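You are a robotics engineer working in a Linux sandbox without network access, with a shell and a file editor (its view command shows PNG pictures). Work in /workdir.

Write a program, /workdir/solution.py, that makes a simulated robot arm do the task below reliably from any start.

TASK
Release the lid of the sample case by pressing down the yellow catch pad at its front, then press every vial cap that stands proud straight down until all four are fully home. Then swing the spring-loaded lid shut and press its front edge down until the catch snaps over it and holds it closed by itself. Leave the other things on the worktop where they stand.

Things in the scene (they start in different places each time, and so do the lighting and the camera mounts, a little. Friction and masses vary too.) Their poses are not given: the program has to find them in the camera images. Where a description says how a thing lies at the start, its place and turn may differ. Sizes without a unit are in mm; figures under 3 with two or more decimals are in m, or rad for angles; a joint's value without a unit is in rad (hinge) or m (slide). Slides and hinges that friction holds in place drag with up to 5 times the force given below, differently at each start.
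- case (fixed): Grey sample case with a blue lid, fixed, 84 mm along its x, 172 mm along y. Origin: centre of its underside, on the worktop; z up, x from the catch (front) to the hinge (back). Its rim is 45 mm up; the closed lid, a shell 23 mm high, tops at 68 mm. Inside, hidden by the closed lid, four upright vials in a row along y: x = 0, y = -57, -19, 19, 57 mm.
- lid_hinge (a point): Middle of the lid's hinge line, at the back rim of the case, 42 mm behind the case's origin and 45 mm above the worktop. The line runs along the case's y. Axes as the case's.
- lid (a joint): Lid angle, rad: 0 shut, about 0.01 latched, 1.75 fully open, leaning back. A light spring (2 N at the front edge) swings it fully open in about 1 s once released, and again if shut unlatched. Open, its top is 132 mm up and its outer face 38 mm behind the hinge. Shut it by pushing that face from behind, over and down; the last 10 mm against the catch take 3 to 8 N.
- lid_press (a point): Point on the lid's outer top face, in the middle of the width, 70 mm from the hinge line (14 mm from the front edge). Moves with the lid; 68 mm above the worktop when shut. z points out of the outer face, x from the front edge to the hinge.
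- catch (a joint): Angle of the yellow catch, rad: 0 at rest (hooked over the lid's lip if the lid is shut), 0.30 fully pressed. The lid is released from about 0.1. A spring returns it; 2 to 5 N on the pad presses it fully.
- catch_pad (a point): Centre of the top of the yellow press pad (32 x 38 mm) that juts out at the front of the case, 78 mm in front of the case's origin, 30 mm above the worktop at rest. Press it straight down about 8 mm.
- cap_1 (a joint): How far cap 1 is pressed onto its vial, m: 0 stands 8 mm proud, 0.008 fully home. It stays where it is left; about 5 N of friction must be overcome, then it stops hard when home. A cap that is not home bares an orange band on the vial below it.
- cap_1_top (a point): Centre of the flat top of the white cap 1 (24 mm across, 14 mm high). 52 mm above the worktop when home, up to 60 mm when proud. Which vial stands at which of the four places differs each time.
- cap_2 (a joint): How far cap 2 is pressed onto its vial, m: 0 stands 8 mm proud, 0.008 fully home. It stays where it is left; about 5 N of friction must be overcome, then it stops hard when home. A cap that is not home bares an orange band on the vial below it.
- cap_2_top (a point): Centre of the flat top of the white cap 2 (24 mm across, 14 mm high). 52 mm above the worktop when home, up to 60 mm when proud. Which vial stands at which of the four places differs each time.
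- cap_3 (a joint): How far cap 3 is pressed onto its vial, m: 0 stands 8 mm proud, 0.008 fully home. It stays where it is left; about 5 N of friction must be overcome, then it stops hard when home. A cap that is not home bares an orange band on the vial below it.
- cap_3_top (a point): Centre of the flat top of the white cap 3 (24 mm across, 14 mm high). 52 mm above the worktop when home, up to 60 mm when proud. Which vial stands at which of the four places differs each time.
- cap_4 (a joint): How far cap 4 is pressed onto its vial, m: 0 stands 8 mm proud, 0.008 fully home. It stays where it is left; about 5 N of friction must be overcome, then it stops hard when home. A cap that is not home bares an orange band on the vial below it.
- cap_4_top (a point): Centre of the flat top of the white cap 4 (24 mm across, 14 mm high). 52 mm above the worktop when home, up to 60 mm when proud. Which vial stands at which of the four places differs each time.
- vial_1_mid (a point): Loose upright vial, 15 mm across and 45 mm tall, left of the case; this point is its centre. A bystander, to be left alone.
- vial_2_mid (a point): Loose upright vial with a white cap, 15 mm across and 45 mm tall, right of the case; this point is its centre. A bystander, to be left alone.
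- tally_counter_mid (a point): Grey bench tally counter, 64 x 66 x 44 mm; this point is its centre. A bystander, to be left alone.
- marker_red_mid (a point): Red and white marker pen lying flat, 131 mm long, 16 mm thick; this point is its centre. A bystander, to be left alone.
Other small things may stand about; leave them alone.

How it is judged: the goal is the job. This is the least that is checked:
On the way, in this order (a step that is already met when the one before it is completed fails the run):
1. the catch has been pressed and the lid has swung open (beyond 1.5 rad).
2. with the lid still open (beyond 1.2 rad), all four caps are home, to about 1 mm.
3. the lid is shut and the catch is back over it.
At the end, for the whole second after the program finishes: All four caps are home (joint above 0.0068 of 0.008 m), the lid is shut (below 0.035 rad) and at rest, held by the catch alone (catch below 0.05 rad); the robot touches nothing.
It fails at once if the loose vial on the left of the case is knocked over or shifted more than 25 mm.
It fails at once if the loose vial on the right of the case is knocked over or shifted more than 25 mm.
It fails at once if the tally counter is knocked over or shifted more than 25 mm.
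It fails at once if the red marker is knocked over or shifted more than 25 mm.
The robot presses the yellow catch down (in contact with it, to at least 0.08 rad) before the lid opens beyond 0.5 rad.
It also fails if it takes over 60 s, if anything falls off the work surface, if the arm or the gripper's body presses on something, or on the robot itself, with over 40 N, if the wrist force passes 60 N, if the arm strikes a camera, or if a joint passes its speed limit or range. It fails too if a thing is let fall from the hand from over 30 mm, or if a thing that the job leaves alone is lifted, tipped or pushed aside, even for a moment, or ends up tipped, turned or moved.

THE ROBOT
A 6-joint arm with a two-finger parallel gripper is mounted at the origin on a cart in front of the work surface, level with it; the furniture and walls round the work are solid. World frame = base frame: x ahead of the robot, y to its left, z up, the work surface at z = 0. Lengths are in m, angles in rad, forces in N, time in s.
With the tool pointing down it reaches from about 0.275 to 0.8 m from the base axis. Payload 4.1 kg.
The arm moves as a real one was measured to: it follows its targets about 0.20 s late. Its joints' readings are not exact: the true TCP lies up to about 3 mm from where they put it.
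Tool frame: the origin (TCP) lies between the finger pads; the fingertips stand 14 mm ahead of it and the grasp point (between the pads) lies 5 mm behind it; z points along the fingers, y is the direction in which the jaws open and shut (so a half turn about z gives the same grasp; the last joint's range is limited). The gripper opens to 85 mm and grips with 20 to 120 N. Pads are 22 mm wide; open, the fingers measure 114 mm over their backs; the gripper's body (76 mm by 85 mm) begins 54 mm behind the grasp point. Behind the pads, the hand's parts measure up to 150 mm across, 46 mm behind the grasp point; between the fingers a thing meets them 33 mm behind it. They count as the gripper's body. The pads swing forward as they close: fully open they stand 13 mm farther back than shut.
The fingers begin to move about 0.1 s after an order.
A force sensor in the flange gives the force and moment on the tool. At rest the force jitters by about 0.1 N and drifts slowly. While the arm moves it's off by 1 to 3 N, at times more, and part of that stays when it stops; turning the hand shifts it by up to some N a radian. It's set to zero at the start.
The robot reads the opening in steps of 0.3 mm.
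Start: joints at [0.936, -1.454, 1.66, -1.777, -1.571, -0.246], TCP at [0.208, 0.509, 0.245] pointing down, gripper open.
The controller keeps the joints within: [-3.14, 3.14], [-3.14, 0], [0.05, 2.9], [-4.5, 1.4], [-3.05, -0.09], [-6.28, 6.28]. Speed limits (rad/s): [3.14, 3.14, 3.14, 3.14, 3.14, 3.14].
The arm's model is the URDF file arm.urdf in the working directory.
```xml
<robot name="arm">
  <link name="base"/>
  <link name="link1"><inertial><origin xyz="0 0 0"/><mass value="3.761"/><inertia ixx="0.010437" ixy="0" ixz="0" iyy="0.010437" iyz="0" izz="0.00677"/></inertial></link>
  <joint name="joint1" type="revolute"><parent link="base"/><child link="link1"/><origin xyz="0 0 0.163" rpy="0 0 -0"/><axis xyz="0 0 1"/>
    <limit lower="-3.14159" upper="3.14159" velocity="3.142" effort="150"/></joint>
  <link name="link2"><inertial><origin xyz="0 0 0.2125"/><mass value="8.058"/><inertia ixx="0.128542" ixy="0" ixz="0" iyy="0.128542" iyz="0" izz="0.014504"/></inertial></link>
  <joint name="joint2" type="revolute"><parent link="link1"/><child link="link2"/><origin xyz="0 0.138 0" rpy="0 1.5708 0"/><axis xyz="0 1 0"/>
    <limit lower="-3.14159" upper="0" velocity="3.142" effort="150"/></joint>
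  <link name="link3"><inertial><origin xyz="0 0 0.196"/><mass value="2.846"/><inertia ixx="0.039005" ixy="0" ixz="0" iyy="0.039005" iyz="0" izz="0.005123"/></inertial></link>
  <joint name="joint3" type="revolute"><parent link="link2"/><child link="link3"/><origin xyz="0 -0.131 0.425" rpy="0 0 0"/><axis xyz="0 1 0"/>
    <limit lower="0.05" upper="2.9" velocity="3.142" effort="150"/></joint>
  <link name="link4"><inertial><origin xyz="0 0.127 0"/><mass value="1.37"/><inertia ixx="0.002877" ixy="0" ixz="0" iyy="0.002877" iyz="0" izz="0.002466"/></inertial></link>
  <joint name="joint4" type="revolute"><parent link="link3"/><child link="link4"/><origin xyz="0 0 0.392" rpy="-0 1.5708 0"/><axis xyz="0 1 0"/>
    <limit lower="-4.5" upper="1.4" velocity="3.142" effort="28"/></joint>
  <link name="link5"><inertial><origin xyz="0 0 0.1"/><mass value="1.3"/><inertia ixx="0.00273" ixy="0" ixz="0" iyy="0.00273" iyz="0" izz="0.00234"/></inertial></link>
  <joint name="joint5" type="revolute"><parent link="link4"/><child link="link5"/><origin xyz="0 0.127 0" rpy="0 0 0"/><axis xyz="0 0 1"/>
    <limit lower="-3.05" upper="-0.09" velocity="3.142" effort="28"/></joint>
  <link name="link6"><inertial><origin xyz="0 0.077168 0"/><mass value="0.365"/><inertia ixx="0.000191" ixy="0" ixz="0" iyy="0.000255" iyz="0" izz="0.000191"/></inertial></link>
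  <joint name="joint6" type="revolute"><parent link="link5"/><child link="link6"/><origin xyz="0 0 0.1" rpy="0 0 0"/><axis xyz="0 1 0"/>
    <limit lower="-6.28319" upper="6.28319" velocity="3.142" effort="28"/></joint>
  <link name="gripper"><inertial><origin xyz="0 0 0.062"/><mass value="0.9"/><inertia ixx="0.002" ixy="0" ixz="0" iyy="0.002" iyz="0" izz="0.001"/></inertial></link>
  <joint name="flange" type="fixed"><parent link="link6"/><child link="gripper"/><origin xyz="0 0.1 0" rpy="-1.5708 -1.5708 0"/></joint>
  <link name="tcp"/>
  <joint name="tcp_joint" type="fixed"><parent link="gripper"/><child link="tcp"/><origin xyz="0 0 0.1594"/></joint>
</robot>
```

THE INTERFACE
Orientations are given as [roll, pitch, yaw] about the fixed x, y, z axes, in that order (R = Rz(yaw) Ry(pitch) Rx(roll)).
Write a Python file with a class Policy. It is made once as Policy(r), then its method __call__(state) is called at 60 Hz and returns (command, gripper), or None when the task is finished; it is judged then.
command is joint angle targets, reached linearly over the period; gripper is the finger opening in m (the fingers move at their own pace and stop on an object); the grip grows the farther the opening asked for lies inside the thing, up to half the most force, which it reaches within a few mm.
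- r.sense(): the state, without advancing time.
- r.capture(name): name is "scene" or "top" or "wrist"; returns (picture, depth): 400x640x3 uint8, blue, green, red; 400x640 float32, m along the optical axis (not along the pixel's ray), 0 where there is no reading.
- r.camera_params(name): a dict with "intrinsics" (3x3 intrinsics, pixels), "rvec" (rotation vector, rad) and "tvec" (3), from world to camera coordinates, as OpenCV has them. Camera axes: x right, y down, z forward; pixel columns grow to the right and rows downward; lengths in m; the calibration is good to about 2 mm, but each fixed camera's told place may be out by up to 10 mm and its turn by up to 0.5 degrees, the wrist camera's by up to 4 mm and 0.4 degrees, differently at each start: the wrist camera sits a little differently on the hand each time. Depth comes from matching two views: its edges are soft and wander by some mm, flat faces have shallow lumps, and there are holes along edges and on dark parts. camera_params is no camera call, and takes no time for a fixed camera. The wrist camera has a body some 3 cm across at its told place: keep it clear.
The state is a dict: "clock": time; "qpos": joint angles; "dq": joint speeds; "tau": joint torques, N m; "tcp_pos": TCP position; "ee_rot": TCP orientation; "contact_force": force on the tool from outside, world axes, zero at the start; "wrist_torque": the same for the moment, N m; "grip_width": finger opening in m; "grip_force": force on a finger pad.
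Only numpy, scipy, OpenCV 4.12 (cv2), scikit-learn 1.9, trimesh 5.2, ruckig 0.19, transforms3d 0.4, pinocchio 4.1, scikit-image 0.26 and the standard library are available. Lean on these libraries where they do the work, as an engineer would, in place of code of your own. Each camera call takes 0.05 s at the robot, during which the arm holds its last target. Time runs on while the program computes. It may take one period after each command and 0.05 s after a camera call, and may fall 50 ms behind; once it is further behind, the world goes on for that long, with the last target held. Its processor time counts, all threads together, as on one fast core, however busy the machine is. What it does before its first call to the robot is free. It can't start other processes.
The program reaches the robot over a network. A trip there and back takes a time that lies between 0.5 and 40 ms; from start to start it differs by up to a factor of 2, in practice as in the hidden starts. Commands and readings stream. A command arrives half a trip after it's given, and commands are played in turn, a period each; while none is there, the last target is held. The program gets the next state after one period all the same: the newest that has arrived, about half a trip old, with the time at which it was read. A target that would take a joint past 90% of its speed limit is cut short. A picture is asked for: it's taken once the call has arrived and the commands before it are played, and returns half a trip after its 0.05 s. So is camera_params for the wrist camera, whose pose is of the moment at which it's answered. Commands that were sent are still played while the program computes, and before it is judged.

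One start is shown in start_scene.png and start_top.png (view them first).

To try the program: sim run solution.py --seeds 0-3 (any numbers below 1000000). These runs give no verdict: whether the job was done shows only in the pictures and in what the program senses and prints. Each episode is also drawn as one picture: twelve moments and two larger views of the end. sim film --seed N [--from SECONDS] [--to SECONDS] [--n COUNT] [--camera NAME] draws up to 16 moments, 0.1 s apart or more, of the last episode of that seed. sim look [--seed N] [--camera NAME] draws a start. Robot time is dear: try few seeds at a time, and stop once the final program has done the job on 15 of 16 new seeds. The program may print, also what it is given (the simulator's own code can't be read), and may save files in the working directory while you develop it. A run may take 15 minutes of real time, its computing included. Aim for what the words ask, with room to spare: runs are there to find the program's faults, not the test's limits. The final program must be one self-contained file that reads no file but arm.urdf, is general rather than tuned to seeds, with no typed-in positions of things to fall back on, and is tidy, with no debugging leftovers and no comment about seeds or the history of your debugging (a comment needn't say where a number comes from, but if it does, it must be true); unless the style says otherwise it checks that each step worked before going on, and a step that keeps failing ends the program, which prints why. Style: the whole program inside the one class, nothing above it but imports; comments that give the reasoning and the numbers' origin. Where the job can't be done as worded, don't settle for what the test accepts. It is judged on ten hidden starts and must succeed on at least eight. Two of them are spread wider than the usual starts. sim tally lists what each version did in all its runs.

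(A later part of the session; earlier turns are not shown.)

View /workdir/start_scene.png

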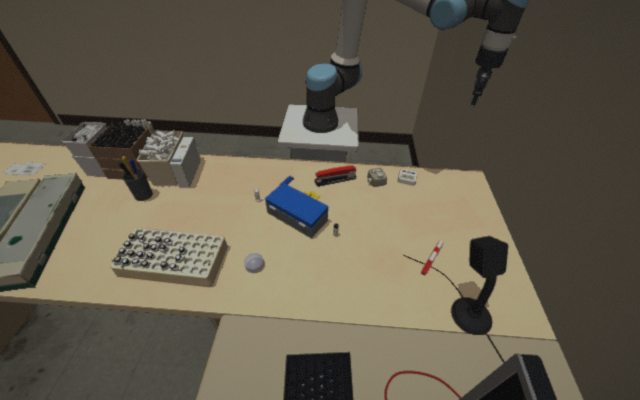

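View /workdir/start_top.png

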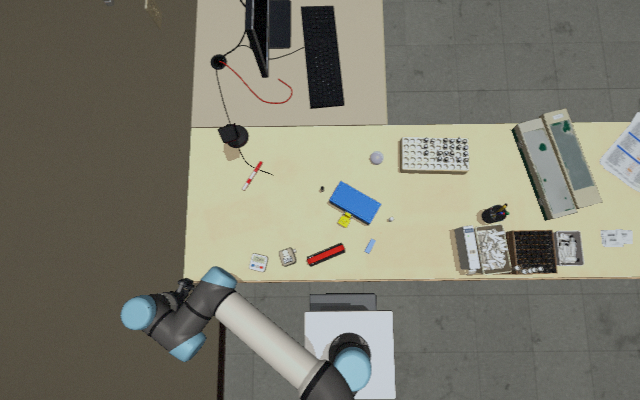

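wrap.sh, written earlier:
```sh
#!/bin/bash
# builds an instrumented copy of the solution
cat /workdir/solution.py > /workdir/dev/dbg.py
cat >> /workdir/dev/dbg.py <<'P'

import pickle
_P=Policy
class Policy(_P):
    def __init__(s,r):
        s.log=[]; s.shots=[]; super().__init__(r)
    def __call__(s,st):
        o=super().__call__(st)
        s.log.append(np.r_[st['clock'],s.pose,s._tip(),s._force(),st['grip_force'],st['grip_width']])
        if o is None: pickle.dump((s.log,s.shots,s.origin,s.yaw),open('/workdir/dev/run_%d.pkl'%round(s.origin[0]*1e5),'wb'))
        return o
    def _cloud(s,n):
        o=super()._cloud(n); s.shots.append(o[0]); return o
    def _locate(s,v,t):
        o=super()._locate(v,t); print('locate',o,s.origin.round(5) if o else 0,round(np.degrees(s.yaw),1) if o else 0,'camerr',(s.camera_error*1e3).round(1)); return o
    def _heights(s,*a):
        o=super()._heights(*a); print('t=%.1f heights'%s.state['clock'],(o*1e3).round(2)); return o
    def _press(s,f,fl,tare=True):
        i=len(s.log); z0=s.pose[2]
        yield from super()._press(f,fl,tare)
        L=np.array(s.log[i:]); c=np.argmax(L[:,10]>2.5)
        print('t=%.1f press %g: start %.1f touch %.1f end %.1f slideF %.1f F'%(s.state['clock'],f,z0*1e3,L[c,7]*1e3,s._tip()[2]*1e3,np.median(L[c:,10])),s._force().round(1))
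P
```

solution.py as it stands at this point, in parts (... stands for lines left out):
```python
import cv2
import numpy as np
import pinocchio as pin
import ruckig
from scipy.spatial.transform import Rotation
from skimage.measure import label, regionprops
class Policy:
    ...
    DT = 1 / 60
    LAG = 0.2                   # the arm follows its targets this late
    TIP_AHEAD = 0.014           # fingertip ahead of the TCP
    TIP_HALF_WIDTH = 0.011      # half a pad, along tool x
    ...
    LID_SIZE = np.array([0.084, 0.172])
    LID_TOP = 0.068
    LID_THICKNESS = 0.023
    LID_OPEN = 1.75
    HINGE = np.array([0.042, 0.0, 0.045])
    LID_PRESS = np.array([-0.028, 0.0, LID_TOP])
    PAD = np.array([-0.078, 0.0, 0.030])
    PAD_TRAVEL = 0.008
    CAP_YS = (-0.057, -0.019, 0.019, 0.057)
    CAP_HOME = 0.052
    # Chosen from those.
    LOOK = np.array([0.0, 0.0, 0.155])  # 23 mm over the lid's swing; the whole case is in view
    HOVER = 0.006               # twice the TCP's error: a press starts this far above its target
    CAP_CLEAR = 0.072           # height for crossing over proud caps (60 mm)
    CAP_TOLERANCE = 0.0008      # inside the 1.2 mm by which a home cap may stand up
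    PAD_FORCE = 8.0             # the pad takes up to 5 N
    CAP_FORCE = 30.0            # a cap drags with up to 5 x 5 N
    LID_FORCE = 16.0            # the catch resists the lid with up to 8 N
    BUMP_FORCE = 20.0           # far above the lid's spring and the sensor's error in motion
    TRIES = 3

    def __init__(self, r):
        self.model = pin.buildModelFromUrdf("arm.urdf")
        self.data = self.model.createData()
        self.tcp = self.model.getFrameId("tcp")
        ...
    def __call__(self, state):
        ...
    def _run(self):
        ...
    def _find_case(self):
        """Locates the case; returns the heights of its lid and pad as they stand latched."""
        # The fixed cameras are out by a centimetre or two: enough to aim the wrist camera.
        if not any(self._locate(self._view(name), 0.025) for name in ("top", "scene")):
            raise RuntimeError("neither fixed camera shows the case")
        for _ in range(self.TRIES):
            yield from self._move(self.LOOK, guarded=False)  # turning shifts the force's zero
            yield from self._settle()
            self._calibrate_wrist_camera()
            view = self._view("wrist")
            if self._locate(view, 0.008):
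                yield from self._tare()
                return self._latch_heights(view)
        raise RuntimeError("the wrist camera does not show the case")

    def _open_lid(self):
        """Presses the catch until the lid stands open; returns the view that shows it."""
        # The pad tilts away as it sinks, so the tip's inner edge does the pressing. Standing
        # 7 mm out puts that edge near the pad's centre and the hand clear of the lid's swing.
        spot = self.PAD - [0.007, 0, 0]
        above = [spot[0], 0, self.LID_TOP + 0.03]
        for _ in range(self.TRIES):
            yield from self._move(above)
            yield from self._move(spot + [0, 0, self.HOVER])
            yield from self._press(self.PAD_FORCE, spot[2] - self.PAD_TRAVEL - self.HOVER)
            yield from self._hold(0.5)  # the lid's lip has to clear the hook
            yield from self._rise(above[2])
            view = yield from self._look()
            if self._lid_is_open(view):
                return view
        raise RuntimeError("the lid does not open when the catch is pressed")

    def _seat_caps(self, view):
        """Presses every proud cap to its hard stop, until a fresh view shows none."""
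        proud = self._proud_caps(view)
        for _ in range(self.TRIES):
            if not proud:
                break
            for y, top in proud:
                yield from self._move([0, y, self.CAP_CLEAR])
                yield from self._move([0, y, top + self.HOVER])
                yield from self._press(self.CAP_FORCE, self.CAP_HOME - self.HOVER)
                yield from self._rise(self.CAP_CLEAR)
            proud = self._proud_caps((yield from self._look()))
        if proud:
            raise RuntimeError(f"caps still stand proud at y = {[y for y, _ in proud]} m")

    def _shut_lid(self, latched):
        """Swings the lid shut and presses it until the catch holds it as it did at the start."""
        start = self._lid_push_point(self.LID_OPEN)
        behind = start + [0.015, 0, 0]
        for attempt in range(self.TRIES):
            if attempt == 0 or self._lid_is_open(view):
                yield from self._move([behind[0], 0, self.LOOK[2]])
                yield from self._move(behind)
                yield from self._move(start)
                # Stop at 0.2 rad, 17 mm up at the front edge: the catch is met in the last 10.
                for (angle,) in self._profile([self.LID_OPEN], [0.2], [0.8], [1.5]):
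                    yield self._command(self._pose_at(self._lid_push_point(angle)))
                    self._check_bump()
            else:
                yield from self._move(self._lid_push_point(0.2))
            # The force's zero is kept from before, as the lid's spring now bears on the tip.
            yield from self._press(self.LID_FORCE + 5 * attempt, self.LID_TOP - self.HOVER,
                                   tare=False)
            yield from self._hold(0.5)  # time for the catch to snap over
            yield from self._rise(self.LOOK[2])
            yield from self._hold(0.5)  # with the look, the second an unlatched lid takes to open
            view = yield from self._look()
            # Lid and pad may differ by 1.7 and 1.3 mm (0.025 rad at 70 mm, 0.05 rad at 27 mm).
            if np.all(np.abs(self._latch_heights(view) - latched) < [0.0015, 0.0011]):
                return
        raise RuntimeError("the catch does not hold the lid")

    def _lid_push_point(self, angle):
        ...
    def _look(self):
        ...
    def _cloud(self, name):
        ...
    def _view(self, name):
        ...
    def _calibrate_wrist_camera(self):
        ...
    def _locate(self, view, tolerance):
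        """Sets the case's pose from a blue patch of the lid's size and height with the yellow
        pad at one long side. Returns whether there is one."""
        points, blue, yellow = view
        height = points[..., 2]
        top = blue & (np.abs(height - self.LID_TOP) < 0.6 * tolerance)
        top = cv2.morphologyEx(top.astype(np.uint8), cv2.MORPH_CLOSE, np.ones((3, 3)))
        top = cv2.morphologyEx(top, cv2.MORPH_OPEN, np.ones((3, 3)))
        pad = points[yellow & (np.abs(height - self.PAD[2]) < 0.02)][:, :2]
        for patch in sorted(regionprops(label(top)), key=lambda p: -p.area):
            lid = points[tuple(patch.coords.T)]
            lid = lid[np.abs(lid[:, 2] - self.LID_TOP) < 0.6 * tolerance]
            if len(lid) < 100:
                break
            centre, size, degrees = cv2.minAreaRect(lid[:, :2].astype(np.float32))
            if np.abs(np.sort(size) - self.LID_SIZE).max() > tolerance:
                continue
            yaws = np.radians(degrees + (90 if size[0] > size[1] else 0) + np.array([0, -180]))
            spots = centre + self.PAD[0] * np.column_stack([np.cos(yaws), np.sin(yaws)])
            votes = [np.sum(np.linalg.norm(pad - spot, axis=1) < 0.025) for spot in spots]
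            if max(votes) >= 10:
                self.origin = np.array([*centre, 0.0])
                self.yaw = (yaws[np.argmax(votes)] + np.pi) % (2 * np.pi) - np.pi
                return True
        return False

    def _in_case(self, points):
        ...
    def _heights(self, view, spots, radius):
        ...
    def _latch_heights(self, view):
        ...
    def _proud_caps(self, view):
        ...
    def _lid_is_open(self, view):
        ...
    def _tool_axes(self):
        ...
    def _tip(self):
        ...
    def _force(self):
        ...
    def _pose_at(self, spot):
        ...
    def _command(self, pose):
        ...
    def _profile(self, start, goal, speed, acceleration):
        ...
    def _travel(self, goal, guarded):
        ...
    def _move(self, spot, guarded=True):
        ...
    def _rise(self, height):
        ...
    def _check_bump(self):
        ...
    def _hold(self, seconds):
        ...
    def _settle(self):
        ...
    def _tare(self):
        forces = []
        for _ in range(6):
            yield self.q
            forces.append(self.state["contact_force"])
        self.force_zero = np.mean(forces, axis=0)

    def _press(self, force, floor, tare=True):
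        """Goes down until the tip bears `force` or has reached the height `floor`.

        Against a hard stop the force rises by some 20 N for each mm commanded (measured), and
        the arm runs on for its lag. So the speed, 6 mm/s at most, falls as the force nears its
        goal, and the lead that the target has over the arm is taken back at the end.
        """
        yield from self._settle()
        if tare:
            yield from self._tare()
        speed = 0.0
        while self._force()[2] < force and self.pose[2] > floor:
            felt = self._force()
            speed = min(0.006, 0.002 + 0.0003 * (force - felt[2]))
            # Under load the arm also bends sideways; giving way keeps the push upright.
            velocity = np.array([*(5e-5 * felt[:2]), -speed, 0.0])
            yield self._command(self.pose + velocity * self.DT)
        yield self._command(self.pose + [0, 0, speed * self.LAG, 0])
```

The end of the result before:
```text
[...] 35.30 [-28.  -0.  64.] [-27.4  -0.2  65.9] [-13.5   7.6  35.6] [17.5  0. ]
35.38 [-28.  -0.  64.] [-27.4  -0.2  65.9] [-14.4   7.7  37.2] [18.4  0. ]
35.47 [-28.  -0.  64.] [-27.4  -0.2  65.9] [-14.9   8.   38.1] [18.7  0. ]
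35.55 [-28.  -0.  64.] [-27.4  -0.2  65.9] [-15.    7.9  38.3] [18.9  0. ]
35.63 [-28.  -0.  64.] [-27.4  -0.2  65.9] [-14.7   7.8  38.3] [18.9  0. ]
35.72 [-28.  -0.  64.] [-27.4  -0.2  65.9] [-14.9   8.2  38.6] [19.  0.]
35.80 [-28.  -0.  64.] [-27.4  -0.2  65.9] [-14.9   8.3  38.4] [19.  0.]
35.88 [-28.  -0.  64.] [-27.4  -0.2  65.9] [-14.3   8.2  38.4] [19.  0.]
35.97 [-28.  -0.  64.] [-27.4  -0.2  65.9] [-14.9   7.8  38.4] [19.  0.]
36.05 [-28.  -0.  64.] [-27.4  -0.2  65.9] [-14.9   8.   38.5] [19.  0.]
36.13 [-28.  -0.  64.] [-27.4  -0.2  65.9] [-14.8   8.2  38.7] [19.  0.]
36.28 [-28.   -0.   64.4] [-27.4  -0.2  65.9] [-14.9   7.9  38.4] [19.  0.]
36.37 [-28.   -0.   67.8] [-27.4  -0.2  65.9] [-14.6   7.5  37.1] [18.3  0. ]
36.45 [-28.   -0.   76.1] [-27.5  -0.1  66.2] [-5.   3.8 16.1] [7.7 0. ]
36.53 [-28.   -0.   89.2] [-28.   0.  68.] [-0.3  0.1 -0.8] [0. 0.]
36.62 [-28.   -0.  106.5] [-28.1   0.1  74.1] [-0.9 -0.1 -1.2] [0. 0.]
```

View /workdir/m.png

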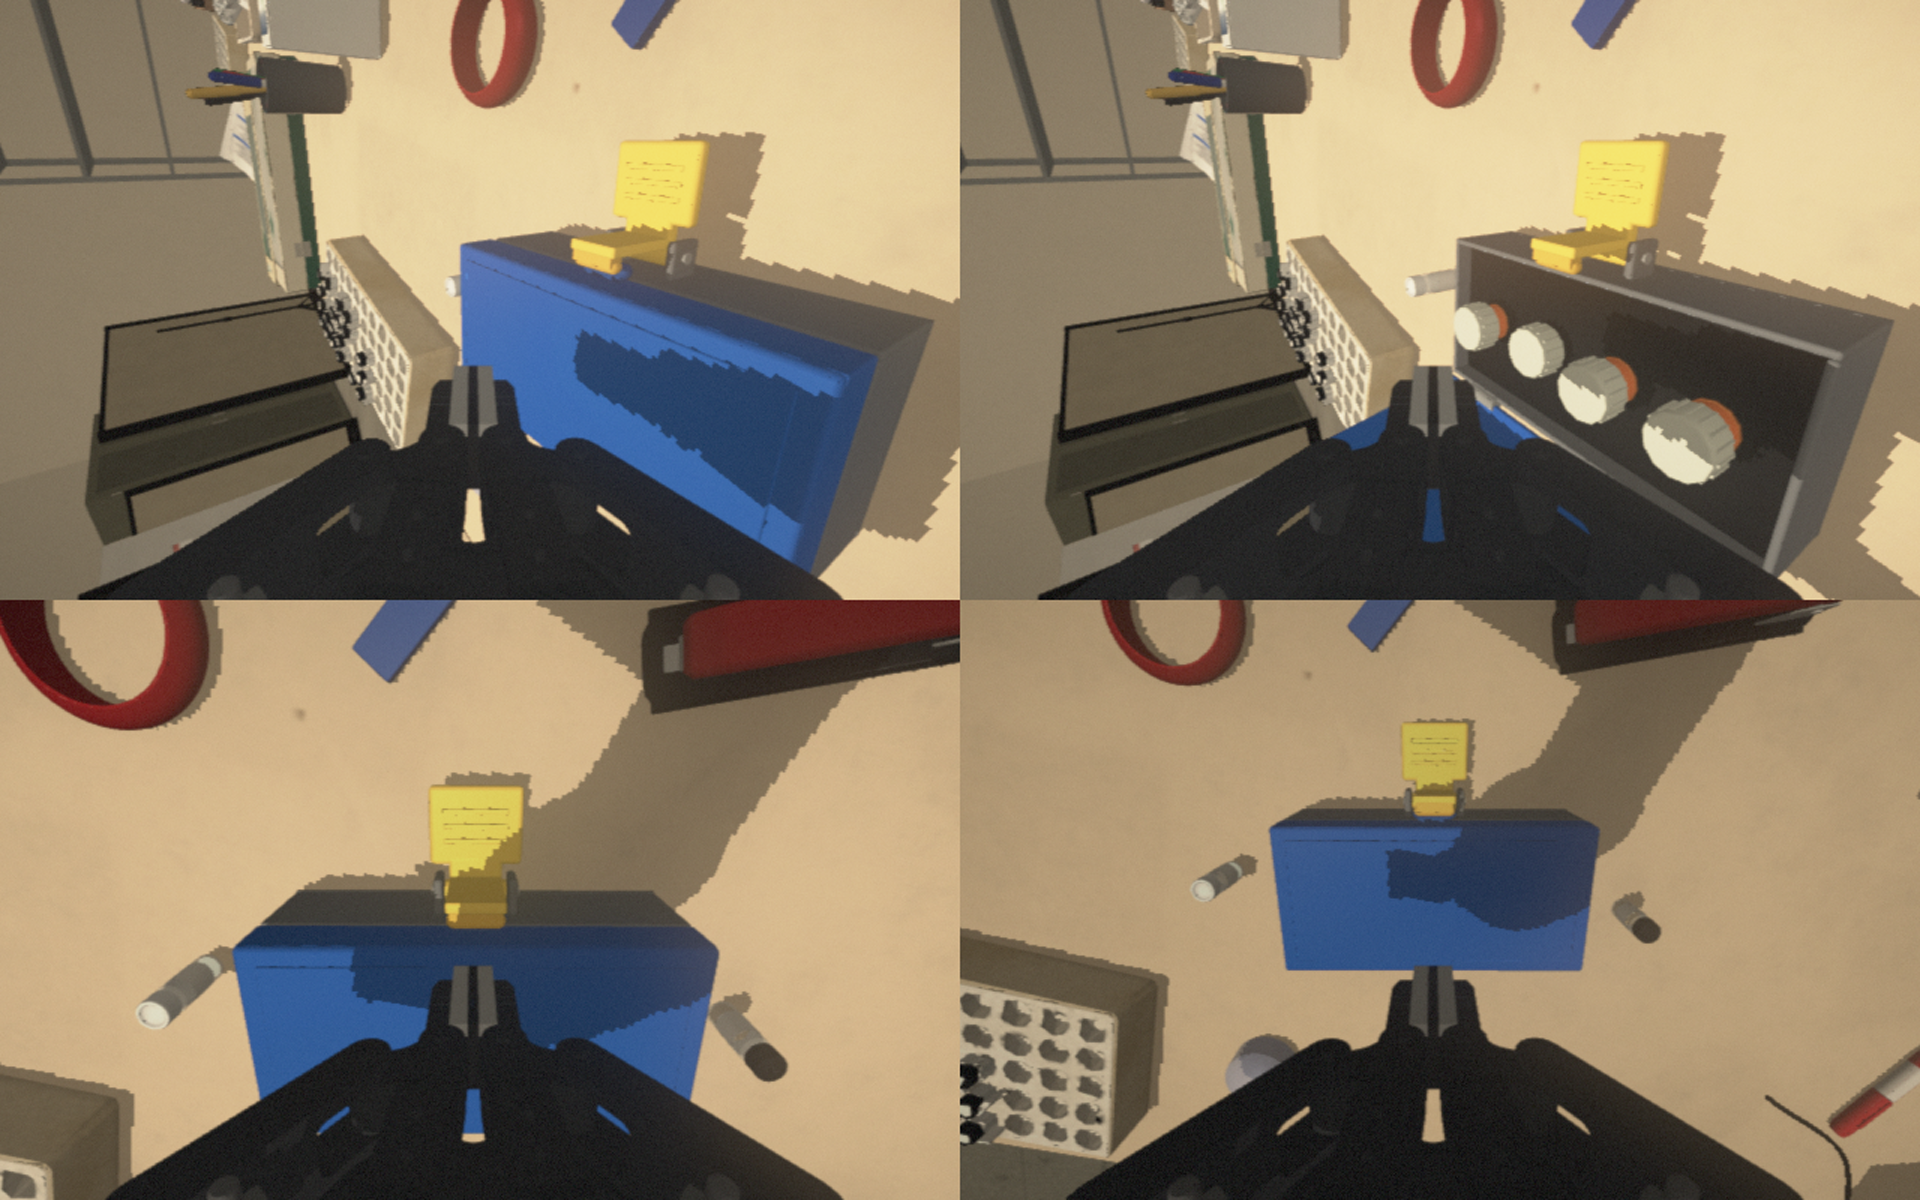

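```bash
cd /workdir; cp dev/dbg.py dev/p3.py; cat >> dev/p3.py <<'E'
_Q=Policy
class Policy(_Q):
    def _run(s):
      latched = yield from s._find_case()
      for v in (.06,.25):
        yield from s._open_lid()
        start=s._lid_push_point(1.75); behind=start+[.015,0,0]
        yield from s._move([behind[0],0,.155]); yield from s._move(behind); yield from s._move(start)
        for (a,) in s._profile([1.75],[.2],[1.2],[2.5]): yield s._command(s._pose_at(s._lid_push_point(a)))
        yield from s._settle(); i=len(s.log); ex=0
        a=.2
        while a>-.08:
            a-=(v if a>.03 else .06)/60
            yield s._command(s._pose_at(s._lid_push_point(a)))
            if np.linalg.norm(s._force())>(45 if s._tip()[2]>.0705 else 12): break
        yield from s._hold(.3)
        L=np.array(s.log[i:]); hk=L[L[:,7]>.0705]; j=np.argmax(hk[:,10])
        print('v',v,'first touch %.1f'%(1e3*L[np.argmax(L[:,10]>4),7]),'peak',hk[j,8:11].round(1),'at %.1f'%(hk[j,7]*1e3),'end %.1f'%(s._tip()[2]*1e3))
        yield from s._rise(.155)
        s._latch_heights((yield from s._look()))
E
sim run dev/p3.py --seeds 1-4
```

```text
seed 1: ran (41.77 s)
  peaks (forces smoothed over 0.04 s; joint_speed as a share of its limit): {'wrist_N': 28.44, 'joint_speed': 0.55}
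  printed:
    locate True [ 0.52783 -0.01351  0.     ] 12.2 camerr [0. 0. 0.]
    locate True [ 0.53766 -0.02595  0.     ] 12.5 camerr [-1.3 -3.   0. ]
    t=3.4 heights [69.68 30.36]
    t=9.7 press 8: start 36.0 touch 28.5 end 20.4 slideF 3.7 F [-1.3  1.5  9.1]
    v 0.06 first touch 75.8 peak [-2.6  4.4 25. ] at 74.8 end 66.1
    t=22.9 heights [69.93 30.28]
    t=29.4 press 8: start 36.0 touch 28.6 end 20.4 slideF 3.7 F [-1.5  1.8  8.9]
    v 0.25 first touch 75.6 peak [-4.9  5.7 35.1] at 74.7 end 66.1
    t=40.4 heights [69.85 30.22]
seed 2: ran (42.05 s)
  peaks (forces smoothed over 0.04 s; joint_speed as a share of its limit): {'wrist_N': 27.54, 'joint_speed': 0.5}
  printed:
    locate True [ 0.49387 -0.07996  0.     ] 7.9 camerr [0. 0. 0.]
    locate True [ 0.49053 -0.08003  0.     ] 7.2 camerr [-3.   0.2  0. ]
    t=3.6 heights [69.96 30.38]
    t=10.0 press 8: start 36.0 touch 28.8 end 20.5 slideF 3.4 F [-0.9  1.6  8.7]
    v 0.06 first touch 76.1 peak [-2.7  6.2 26.4] at 75.0 end 66.3
    t=23.1 heights [69.97 30.56]
    t=29.7 press 8: start 36.0 touch 28.8 end 20.5 slideF 3.9 F [-1.3  1.9  9.6]
    v 0.25 first touch 75.9 peak [-4.   7.5 32.8] at 75.0 end 66.3
    t=40.7 heights [70.01 30.41]
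seed 3: ran (41.5 s)
  peaks (forces smoothed over 0.04 s; joint_speed as a share of its limit): {'wrist_N': 27.16, 'joint_speed': 0.59}
  printed:
    locate True [0.51794 0.09084 0.     ] 4.0 camerr [0. 0. 0.]
    locate True [0.52328 0.10069 0.     ] 4.9 camerr [ 0.6 -0.   0. ]
    t=3.1 heights [70.08 30.3 ]
    t=9.5 press 8: start 36.0 touch 28.6 end 20.6 slideF 3.8 F [-2.   0.4  9.1]
    v 0.06 first touch 75.8 peak [-3.6  0.8 28.6] at 74.8 end 66.1
    t=22.7 heights [70.04 30.22]
    t=29.1 press 8: start 36.0 touch 28.6 end 20.6 slideF 3.5 F [-1.5  0.4  8.6]
    v 0.25 first touch 75.6 peak [-4.   1.1 29. ] at 74.8 end 66.2
    t=40.1 heights [70.03 30.28]
seed 4: ran (41.93 s)
  peaks (forces smoothed over 0.04 s; joint_speed as a share of its limit): {'wrist_N': 24.58, 'joint_speed': 0.47}
  printed:
    locate True [ 0.54116 -0.01808  0.     ] -15.1 camerr [0. 0. 0.]
    locate True [ 0.55348 -0.01921  0.     ] -13.8 camerr [ 0.5 -0.1  0. ]
    t=3.4 heights [70.05 30.28]
    t=9.8 press 8: start 36.0 touch 28.6 end 20.3 slideF 3.5 F [-1.5  0.   9.5]
    v 0.06 first touch 75.8 peak [-3.5  0.6 25.8] at 74.7 end 66.1
    t=23.0 heights [69.95 30.45]
    t=29.6 press 8: start 36.0 touch 28.5 end 20.3 slideF 3.9 F [-2.   0.4  9.6]
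    v 0.25 first touch 75.6 peak [-3.1  1.2 28.1] at 74.8 end 66.1
    t=40.6 heights [69.93 30.27]
seed 1 drawn, picture: /workdir/pics/film_11_1.png
seed 2 drawn, picture: /workdir/pics/film_11_2.png
seed 3 drawn, picture: /workdir/pics/film_11_3.png
seed 4 drawn, picture: /workdir/pics/film_11_4.png
4 run
```

```bash
cd /workdir; python3 - <<'E'
s=open('solution.py').read()
def rep(a,b):
    global s
    assert s.count(a)==1,a
    s=s.replace(a,b)
rep("""    LID_FORCE = 16.0            # the catch resists the lid with up to 8 N
""","""    HOOK_FORCE = 38.0           # the lip wedges on the hook: measured, it gives at 25 to 29 N
    LID_FORCE = 12.0            # past that wedge the catch resists with under 8 N
    EXTRA_FORCE = 4.0           # added at each new try; the last stays under the wrist's 60 N
""")
rep("""        for _ in range(self.TRIES):
            if not proud:""","""        for attempt in range(self.TRIES):
            if not proud:""")
rep("""self._press(self.CAP_FORCE, self.CAP_HOME - self.HOVER)""","""self._press(self.CAP_FORCE + attempt * self.EXTRA_FORCE,
                                       self.CAP_HOME - self.HOVER)""")
a=s.index("        start = self._lid_push_point(self.LID_OPEN)"); b=s.index("            yield from self._hold(0.5)  # time for the catch")
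s=s[:a]+'''        start = self._lid_push_point(self.LID_OPEN)
        behind = start + [0.015, 0, 0]
        ajar = 0.17  # 14 mm up at the front edge; the catch is met in the last 10
        # The lid's face moves forwards as well as down. A push straight down would drag on it
        # and lose turning force, so the last stretch goes along the chord of its arc.
        chord = self._lid_push_point(0) - self._lid_push_point(ajar)
        stands_open = True
        for attempt in range(self.TRIES):
            if stands_open:
                yield from self._move([behind[0], 0, self.LOOK[2]])
                yield from self._move(behind)
                yield from self._move(start)
                for (angle,) in self._profile([self.LID_OPEN], [ajar], [0.9], [1.8]):
                    yield self._command(self._pose_at(self._lid_push_point(angle)))
                    self._check_bump()
            else:
                yield from self._move(self._lid_push_point(ajar))
            # The high force is allowed only on the hook, which is passed 8 mm above shut. The
            # force's zero is kept from before, as the lid's spring now bears on the tip.
            yield from self._press(self.HOOK_FORCE + attempt * self.EXTRA_FORCE,
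                                   self.LID_TOP + 0.004, chord, tare=False)
            yield from self._press(self.LID_FORCE, self.LID_TOP - self.HOVER, chord, tare=False)
'''+s[b:]
rep("""                return
        raise RuntimeError("the catch does""","""                return
            stands_open = self._lid_is_open(view)
        raise RuntimeError("the catch does""")
rep("""            yield from self._hold(0.5)  # time for the catch to snap over
            yield from self._rise(self.LOOK[2])
            yield from self._hold(0.5)  # with the look, the second an unlatched lid takes to open
            view = yield from self._look()
""","""            yield from self._hold(0.5)  # time for the catch to snap over
            yield from self._rise(self.LOOK[2])
            view = yield from self._look()  # by now an unlatched lid has swung up again
""")
a=s.index("    def _press(")
s=s[:a]+'''    def _press(self, force, floor, heading=(0, 0, -1), tare=True):
        """Pushes along `heading` (case frame) until the tip bears `force` or is down to `floor`.

        Against a hard stop the force rises by some 20 N for each mm commanded (measured), and
        the arm runs on for its lag. So the speed, 6 mm/s at most, falls as the force nears its
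        goal, and the lead that the target has over the arm is taken back at the end.
        """
        heading = Rotation.from_euler("z", self.yaw).apply(heading) / np.linalg.norm(heading)
        yield from self._settle()
        if tare:
            yield from self._tare()
        speed = 0.0
        while (borne := -self._force() @ heading) < force and self._tip()[2] > floor:
            speed = 0.006 * (1 - 0.7 * max(borne, 0) / force)
            # Under load the arm also bends sideways; giving way keeps the push on its line.
            sideways = self._force() + borne * heading
            velocity = speed * heading + 1e-4 * sideways
            yield self._command(self.pose + np.append(velocity * self.DT, 0))
        yield self._command(self.pose - np.append(speed * self.LAG * heading, 0))
'''
open('solution.py','w').write(s)
w=open('dev/wrap.sh').read()
w=w.replace("def _press(s,f,fl,tare=True)","def _press(s,f,fl,*a,**k)").replace("_press(f,fl,tare)","_press(f,fl,*a,**k)").replace("slideF %.1f F'","slideF %.1f peak %.1f F'").replace("np.median(L[c:,10]))","np.median(L[c:,10]),np.linalg.norm(L[:,8:11],axis=1).max())")
open('dev/wrap.sh','w').write(w)
E
dev/wrap.sh; sed 's/            if max(votes) >= 10:/            print(np.round(np.sort(size)*1e3),votes,np.round(centre,3),round(np.degrees(yaws[np.argmax(votes)])),round(np.median(lid[:,2])*1e3))\n&/' solution.py > dev/p4.py; cat >> dev/p4.py <<'E'
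_Q=Policy
class Policy(_Q):
    def _run(s):
        for n in ('top','scene'):
            if not s._locate(s._view(n),.025): print(n,'FAILED')
        yield s.q
E
sim run dev/p4.py --seeds 10-39 | grep -v -e peaks -e printed -e drawn | paste - - -; sim run dev/dbg.py --seeds 1,5,6
```

```text
seed 10: ran (1.43 s)	    [ 83. 166.] [np.int64(82), np.int64(0)] [0.523 0.079] 35 67	    [ 92. 177.] [np.int64(41), np.int64(0)] [0.525 0.086] 40 68
seed 11: ran (1.44 s)	    [ 91. 167.] [np.int64(0), np.int64(110)] [ 0.555 -0.032] -44 68	    [ 92. 185.] [np.int64(0), np.int64(67)] [ 0.556 -0.039] -43 69
seed 12: ran (1.43 s)	    [ 87. 169.] [np.int64(0), np.int64(82)] [0.592 0.058] -5 66	    [ 95. 172.] [np.int64(0), np.int64(8)] [0.594 0.052] -8 68
    scene FAILED	seed 13: ran (1.44 s)	    [ 87. 167.] [np.int64(101), np.int64(0)] [0.601 0.167] 8 68
    [ 93. 170.] [np.int64(18), np.int64(0)] [0.588 0.165] 9 68	seed 14: ran (1.43 s)	    [ 88. 168.] [np.int64(98), np.int64(0)] [0.601 0.04 ] 24 68
    [ 94. 174.] [np.int64(24), np.int64(0)] [0.598 0.035] 27 69	seed 15: ran (1.43 s)	    [ 87. 166.] [np.int64(0), np.int64(79)] [ 0.518 -0.023] -15 68
    [101. 178.] [np.int64(0), np.int64(17)] [ 0.515 -0.024] -15 67	seed 16: ran (1.43 s)	    [ 87. 162.] [np.int64(0), np.int64(91)] [0.526 0.068] -3 68
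    [ 98. 170.] [np.int64(0), np.int64(15)] [0.534 0.084] -5 68	seed 17: ran (1.44 s)	    [ 79. 167.] [np.int64(0), np.int64(102)] [ 0.518 -0.027] -2 68
    [ 97. 169.] [np.int64(10), np.int64(0)] [ 0.532 -0.032] 3 69	seed 18: ran (1.44 s)	    [ 85. 166.] [np.int64(0), np.int64(91)] [0.589 0.011] -20 68
    [ 93. 174.] [np.int64(0), np.int64(32)] [0.591 0.005] -21 68	seed 19: ran (1.44 s)	    [ 85. 168.] [np.int64(88), np.int64(0)] [0.661 0.042] 9 68
    [ 95. 171.] [np.int64(30), np.int64(0)] [0.646 0.032] 9 68	seed 20: ran (1.43 s)	    [ 90. 158.] [np.int64(0), np.int64(91)] [0.56  0.037] -13 68
    [ 97. 174.] [np.int64(0), np.int64(14)] [0.562 0.046] -13 68	seed 21: ran (1.44 s)	    [ 84. 168.] [np.int64(0), np.int64(111)] [ 0.648 -0.009] -13 70
    [ 94. 174.] [np.int64(0), np.int64(41)] [ 0.636 -0.022] -14 69	seed 22: ran (1.44 s)	    [ 90. 166.] [np.int64(104), np.int64(0)] [ 0.65  -0.029] 9 69
    [ 93. 172.] [np.int64(33), np.int64(0)] [ 0.641 -0.019] 6 69	seed 23: ran (1.44 s)	    [ 88. 169.] [np.int64(112), np.int64(0)] [0.518 0.134] 31 70
    [ 97. 182.] [np.int64(37), np.int64(0)] [0.506 0.146] 32 68	seed 24: ran (1.43 s)	    [ 86. 171.] [np.int64(98), np.int64(0)] [ 0.525 -0.005] 38 68
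    [ 97. 177.] [np.int64(19), np.int64(0)] [ 0.524 -0.014] 38 69	seed 25: ran (1.43 s)	    [ 85. 166.] [np.int64(0), np.int64(87)] [ 0.529 -0.203] -32 69
    [ 93. 182.] [np.int64(0), np.int64(58)] [ 0.523 -0.203] -33 68	seed 26: ran (1.43 s)	    [ 81. 166.] [np.int64(92), np.int64(0)] [ 0.483 -0.095] 10 69
    [100. 170.] [np.int64(11), np.int64(0)] [ 0.493 -0.094] 13 69	seed 27: ran (1.44 s)	    [ 89. 164.] [np.int64(91), np.int64(0)] [0.633 0.056] 24 69
    [ 98. 172.] [np.int64(43), np.int64(0)] [0.628 0.07 ] 21 68	seed 28: ran (1.44 s)	    [ 87. 170.] [np.int64(107), np.int64(0)] [0.545 0.176] 19 69
    [ 93. 176.] [np.int64(23), np.int64(0)] [0.544 0.175] 20 69	seed 29: ran (1.43 s)	    [ 89. 165.] [np.int64(0), np.int64(105)] [0.548 0.097] -14 67
    [ 96. 168.] [np.int64(0), np.int64(20)] [0.562 0.087] -11 68	seed 30: ran (1.43 s)	    [ 89. 165.] [np.int64(0), np.int64(95)] [ 0.516 -0.115] -3 67
    [ 99. 178.] [np.int64(0), np.int64(18)] [ 0.52  -0.105] -7 68	seed 31: ran (1.43 s)	    [ 92. 170.] [np.int64(97), np.int64(0)] [0.671 0.017] 7 68
    [ 95. 172.] [np.int64(39), np.int64(0)] [0.656 0.01 ] 7 69	seed 32: ran (1.44 s)	    [ 86. 166.] [np.int64(0), np.int64(93)] [ 0.629 -0.008] -4 68
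    [ 95. 175.] [np.int64(0), np.int64(32)] [ 0.619 -0.025] -4 68	seed 33: ran (1.44 s)	    [ 87. 165.] [np.int64(96), np.int64(0)] [ 0.641 -0.001] 19 67
    [ 96. 170.] [np.int64(30), np.int64(0)] [ 0.639 -0.001] 18 68	seed 34: ran (1.43 s)	    [ 85. 168.] [np.int64(0), np.int64(104)] [0.589 0.059] -26 67
    [ 95. 171.] [np.int64(0), np.int64(39)] [0.589 0.065] -25 68	seed 35: ran (1.44 s)	    [ 84. 169.] [np.int64(0), np.int64(90)] [0.663 0.021] -14 68
    [ 96. 173.] [np.int64(0), np.int64(32)] [0.659 0.011] -12 68	seed 36: ran (1.43 s)	    [ 86. 168.] [np.int64(102), np.int64(0)] [0.626 0.031] 7 68
    [ 97. 168.] [np.int64(43), np.int64(0)] [0.628 0.045] 7 68	seed 37: ran (1.44 s)	    [ 86. 171.] [np.int64(101), np.int64(0)] [0.561 0.022] 39 67
    [ 92. 179.] [np.int64(35), np.int64(0)] [0.56  0.025] 39 68	seed 38: ran (1.43 s)	    [ 85. 167.] [np.int64(0), np.int64(90)] [ 0.623 -0.011] -10 68
    [ 95. 176.] [np.int64(0), np.int64(29)] [ 0.608 -0.025] -11 69	seed 39: ran (1.44 s)	    [ 87. 167.] [np.int64(0), np.int64(79)] [ 0.49  -0.179] -9 68
    [ 97. 176.] [np.int64(0), np.int64(9)] [ 0.492 -0.171] -10 69	    scene FAILED	30 run
seed 1: ran (42.05 s)
  peaks (forces smoothed over 0.04 s; joint_speed as a share of its limit): {'wrist_N': 34.99, 'joint_speed': 0.55}
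  printed:
    locate True [ 0.52783 -0.01351  0.     ] 12.2 camerr [0. 0. 0.]
    locate True [ 0.53766 -0.02595  0.     ] 12.5 camerr [-1.3 -3.   0. ]
    t=3.4 heights [69.68 30.36]
    t=8.8 press 8: start 36.0 touch 28.3 end 20.4 slideF 3.8 peak 8.8 F [-1.6  1.3 10.1]
    t=11.6 heights [58.09 52.13 59.28 59.26]
    t=16.4 press 30: start 64.1 touch 56.4 end 49.9 slideF 9.6 peak 32.7 F [-12.3   3.6  31.2]
    t=22.1 press 30: start 65.3 touch 57.7 end 50.0 slideF 11.3 peak 32.8 F [-11.3   2.3  31.7]
    t=27.5 press 30: start 65.3 touch 57.8 end 50.0 slideF 12.0 peak 32.2 F [-11.4   1.4  30.9]
    t=29.5 heights [52.01 52.07 51.75 51.91]
    t=36.4 press 38: start 81.0 touch 79.4 end 71.8 slideF 3.6 peak 29.4 F [ 3.1 -0.1  3.6]
    t=38.2 press 12: start 71.5 touch 71.8 end 66.2 slideF 2.0 peak 14.9 F [-2.7  2.6 15.3]
    t=40.7 heights [69.89 30.3 ]
    Done: the caps are home and the lid is latched.
seed 5: ran (41.77 s)
  peaks (forces smoothed over 0.04 s; joint_speed as a share of its limit): {'wrist_N': 34.26, 'joint_speed': 0.59}
  printed:
    locate True [0.54519 0.0536  0.     ] 14.1 camerr [0. 0. 0.]
    locate True [0.54673 0.05696 0.     ] 13.8 camerr [2.7 0.4 0. ]
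    t=3.2 heights [69.89 30.35]
    t=8.7 press 8: start 36.0 touch 28.5 end 20.3 slideF 3.4 peak 8.7 F [-1.   1.   9.2]
    t=11.4 heights [57.65 58.87 52.44 58.79]
    t=16.3 press 30: start 63.6 touch 55.9 end 49.9 slideF 11.9 peak 32.5 F [-11.8   1.6  30.9]
    t=21.7 press 30: start 64.9 touch 57.2 end 49.9 slideF 11.6 peak 32.4 F [-11.6   0.8  31.1]
    t=27.3 press 30: start 64.8 touch 57.0 end 49.9 slideF 12.2 peak 32.4 F [-11.3  -0.5  31.3]
    t=29.2 heights [52.06 51.97 52.31 52.03]
    t=36.1 press 38: start 81.0 touch 76.8 end 71.9 slideF 7.2 peak 27.1 F [3.6 0.3 2.9]
    t=37.9 press 12: start 71.6 touch 71.9 end 66.2 slideF 1.9 peak 14.7 F [-2.2  1.5 15. ]
    t=40.4 heights [69.89 30.3 ]
    Done: the caps are home and the lid is latched.
seed 6: ran (41.72 s)
  peaks (forces smoothed over 0.04 s; joint_speed as a share of its limit): {'wrist_N': 33.85, 'joint_speed': 0.52}
  printed:
    locate True [0.55793 0.10542 0.     ] -24.2 camerr [0. 0. 0.]
    locate True [0.56082 0.1085  0.     ] -24.3 camerr [-0.1  0.8  0. ]
    t=2.9 heights [70.14 30.28]
    t=8.4 press 8: start 36.0 touch 28.4 end 20.3 slideF 4.0 peak 8.8 F [-1.9 -0.2  9.5]
    t=11.2 heights [58.89 58.95 59.51 52.32]
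    t=16.3 press 30: start 64.9 touch 57.2 end 49.9 slideF 12.0 peak 32.1 F [-11.1   1.   30.5]
    t=21.7 press 30: start 65.0 touch 56.9 end 49.9 slideF 12.4 peak 32.8 F [-11.1  -0.2  31.3]
    t=27.3 press 30: start 65.5 touch 57.5 end 49.8 slideF 11.9 peak 32.2 F [-11.3  -0.6  30.7]
    t=29.2 heights [52.02 52.11 52.07 52.4 ]
    t=36.0 press 38: start 81.0 touch 75.8 end 71.9 slideF 8.2 peak 21.9 F [ 3.2 -0.5  2.9]
    t=37.9 press 12: start 71.6 touch 71.9 end 66.1 slideF 2.0 peak 15.3 F [-3.  -2.  15.3]
    t=40.4 heights [70.15 30.41]
    Done: the caps are home and the lid is latched.
seed 1 drawn, picture: /workdir/pics/film_44_1.png
seed 5 drawn, picture: /workdir/pics/film_44_5.png
seed 6 drawn, picture: /workdir/pics/film_44_6.png
3 run
```

View /workdir/pics/film_44_6.png

```bash
cd /workdir; sim run dev/dbg.py --seeds 11,25,31,39 | grep -v drawn
```

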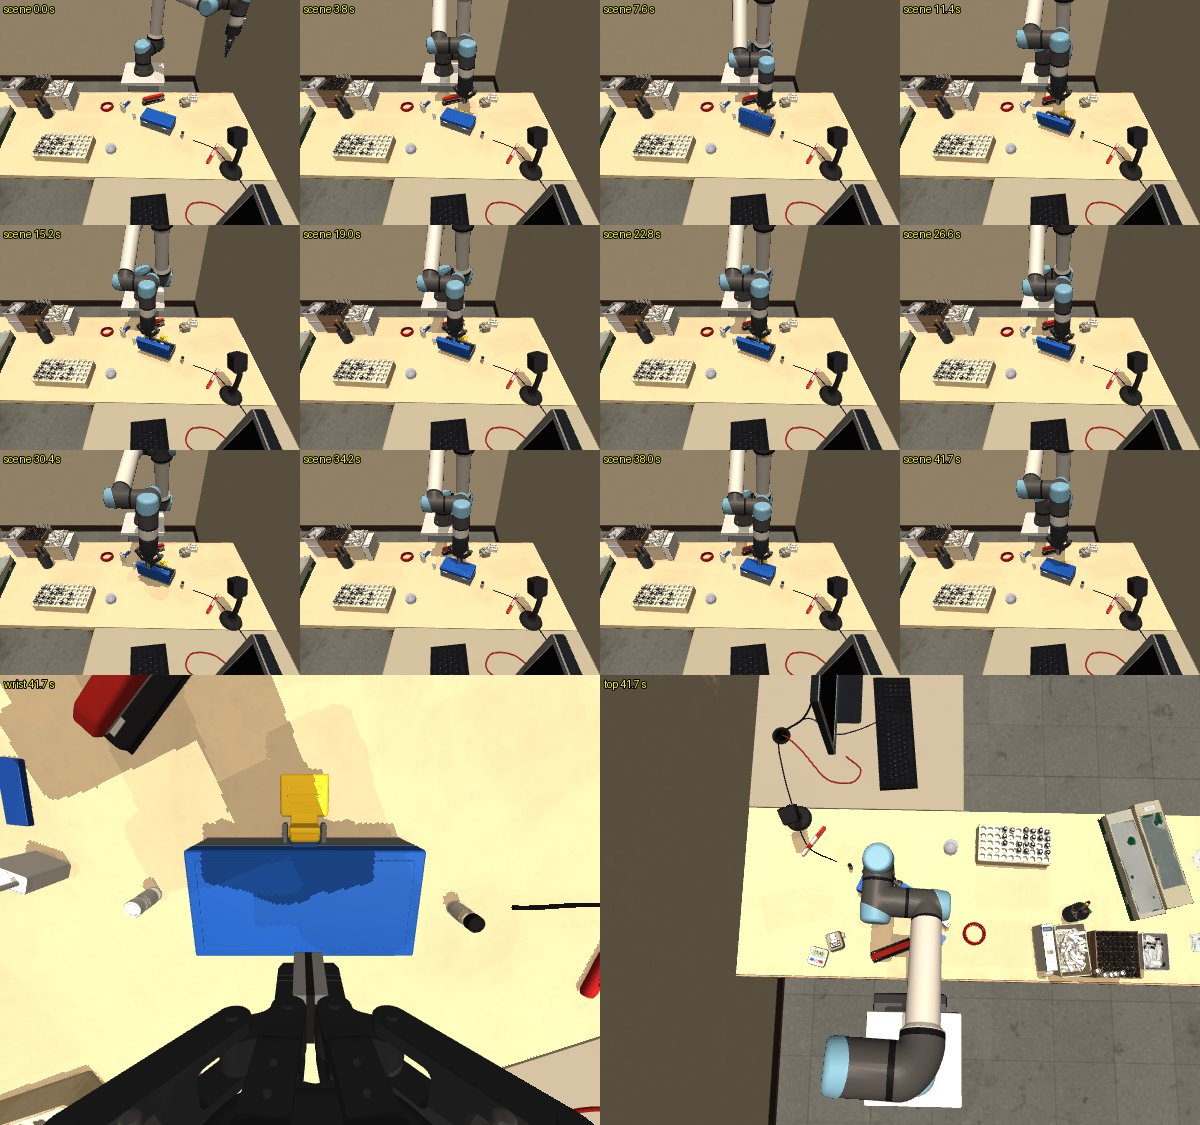

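```text
seed 11: ran (41.8 s)
  peaks (forces smoothed over 0.04 s; joint_speed as a share of its limit): {'wrist_N': 34.52, 'joint_speed': 0.39}
  printed:
    locate True [ 0.5546  -0.03186  0.     ] -44.2 camerr [0. 0. 0.]
    locate True [ 0.57081 -0.02999  0.     ] -42.8 camerr [-3.6  0.6  0. ]
    t=3.4 heights [70.15 30.68]
    t=8.9 press 8: start 36.0 touch 28.4 end 20.3 slideF 4.0 peak 9.1 F [-2.  -0.8  9.4]
    t=11.6 heights [59.43 58.75 59.08 52.43]
    t=16.8 press 30: start 65.4 touch 57.3 end 50.0 slideF 12.2 peak 32.5 F [-10.7   3.4  31.1]
    t=22.1 press 30: start 64.8 touch 56.8 end 49.9 slideF 12.0 peak 32.0 F [-10.9   3.2  31.2]
    t=27.6 press 30: start 65.1 touch 57.1 end 49.7 slideF 12.2 peak 32.3 F [-10.9   1.7  30.8]
    t=29.5 heights [52.15 52.38 52.18 52.43]
    t=36.2 press 38: start 81.0 touch 75.8 end 71.9 slideF 8.5 peak 22.4 F [ 2.5 -2.3  2.7]
    t=38.0 press 12: start 71.5 touch 71.9 end 66.1 slideF 1.6 peak 15.0 F [-3.9 -1.3 15.2]
    t=40.4 heights [70.23 30.47]
    Done: the caps are home and the lid is latched.
seed 25: ran (42.6 s)
  peaks (forces smoothed over 0.04 s; joint_speed as a share of its limit): {'wrist_N': 34.69, 'joint_speed': 0.38}
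  printed:
    locate True [ 0.52875 -0.20346  0.     ] -32.2 camerr [0. 0. 0.]
    locate True [ 0.53632 -0.20028  0.     ] -32.8 camerr [-2.1 -3.   0. ]
    t=4.0 heights [70.19 30.49]
    t=9.6 press 8: start 36.0 touch 28.5 end 20.0 slideF 3.7 peak 8.3 F [-0.9  0.5  9.7]
    t=12.3 heights [59.12 52.15 58.67 58.83]
    t=17.4 press 30: start 65.1 touch 56.9 end 49.8 slideF 11.7 peak 32.6 F [-9.6  7.1 31.6]
    t=23.0 press 30: start 64.7 touch 56.5 end 49.8 slideF 11.9 peak 32.1 F [-10.5   5.5  30.6]
    t=28.2 press 30: start 64.8 touch 56.7 end 49.7 slideF 7.0 peak 33.4 F [-12.7   5.4  30.9]
    t=30.1 heights [52.39 52.18 52.38 52.37]
    t=36.9 press 38: start 81.0 touch 75.9 end 71.8 slideF 8.0 peak 21.5 F [ 2.5 -1.4  3.2]
    t=38.8 press 12: start 71.5 touch 71.8 end 66.1 slideF 2.0 peak 15.0 F [-2.4  0.9 15.5]
    t=41.2 heights [70.23 30.29]
    Done: the caps are home and the lid is latched.
seed 31: ran (43.17 s)
  peaks (forces smoothed over 0.04 s; joint_speed as a share of its limit): {'wrist_N': 33.21, 'joint_speed': 0.56}
  printed:
    locate True [0.6713  0.01728 0.     ] 7.1 camerr [0. 0. 0.]
    locate True [0.66271 0.01441 0.     ] 6.6 camerr [2.3 3.7 0. ]
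    t=3.2 heights [69.74 30.08]
    t=8.9 press 8: start 36.0 touch 28.1 end 19.9 slideF 4.0 peak 8.5 F [-1.6  0.9  9.4]
    t=11.7 heights [58.32 58.93 52.18 57.97]
    t=17.0 press 30: start 64.3 touch 56.5 end 49.4 slideF 11.0 peak 32.2 F [-11.4   1.9  30.4]
    t=22.7 press 30: start 64.9 touch 57.0 end 49.4 slideF 11.7 peak 32.1 F [-11.3   1.6  30.5]
    t=28.4 press 30: start 64.0 touch 55.9 end 49.4 slideF 11.8 peak 32.1 F [-11.8  -0.   30.6]
    t=30.3 heights [51.76 51.93 52.23 51.97]
    t=37.2 press 38: start 81.0 touch 75.5 end 71.9 slideF 11.5 peak 22.1 F [3.  0.4 3. ]
    t=39.3 press 12: start 71.5 touch 71.9 end 65.8 slideF 2.1 peak 14.5 F [-1.   0.8 14.6]
    t=41.8 heights [69.72 30.12]
    Done: the caps are home and the lid is latched.
seed 39: ran (42.25 s)
  peaks (forces smoothed over 0.04 s; joint_speed as a share of its limit): {'wrist_N': 34.93, 'joint_speed': 0.43}
  printed:
    locate True [ 0.48977 -0.17887  0.     ] -9.3 camerr [0. 0. 0.]
    locate True [ 0.49089 -0.17419  0.     ] -12.2 camerr [1.7 1.6 0. ]
    t=4.0 heights [69.64 30.53]
    t=9.5 press 8: start 36.0 touch 28.7 end 20.5 slideF 3.8 peak 8.7 F [-0.5  1.3  9.3]
    t=12.3 heights [58.09 51.95 57.64 58.88]
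    t=17.2 press 30: start 64.1 touch 56.6 end 50.0 slideF 11.9 peak 32.6 F [-9.7  7.1 31.1]
    t=22.5 press 30: start 63.6 touch 56.2 end 50.0 slideF 11.9 peak 32.0 F [-10.1   5.   30.8]
    t=27.9 press 30: start 64.9 touch 57.3 end 50.0 slideF 12.0 peak 32.3 F [-10.3   4.6  31.8]
    t=29.8 heights [51.75 52.08 51.62 51.79]
    t=36.6 press 38: start 81.0 touch 76.0 end 71.8 slideF 7.3 peak 24.9 F [ 2.5 -0.9  2.9]
    t=38.4 press 12: start 71.6 touch 71.8 end 66.3 slideF 2.0 peak 15.4 F [-2.9  3.  15.6]
    t=40.9 heights [69.69 30.24]
    Done: the caps are home and the lid is latched.
4 run
```

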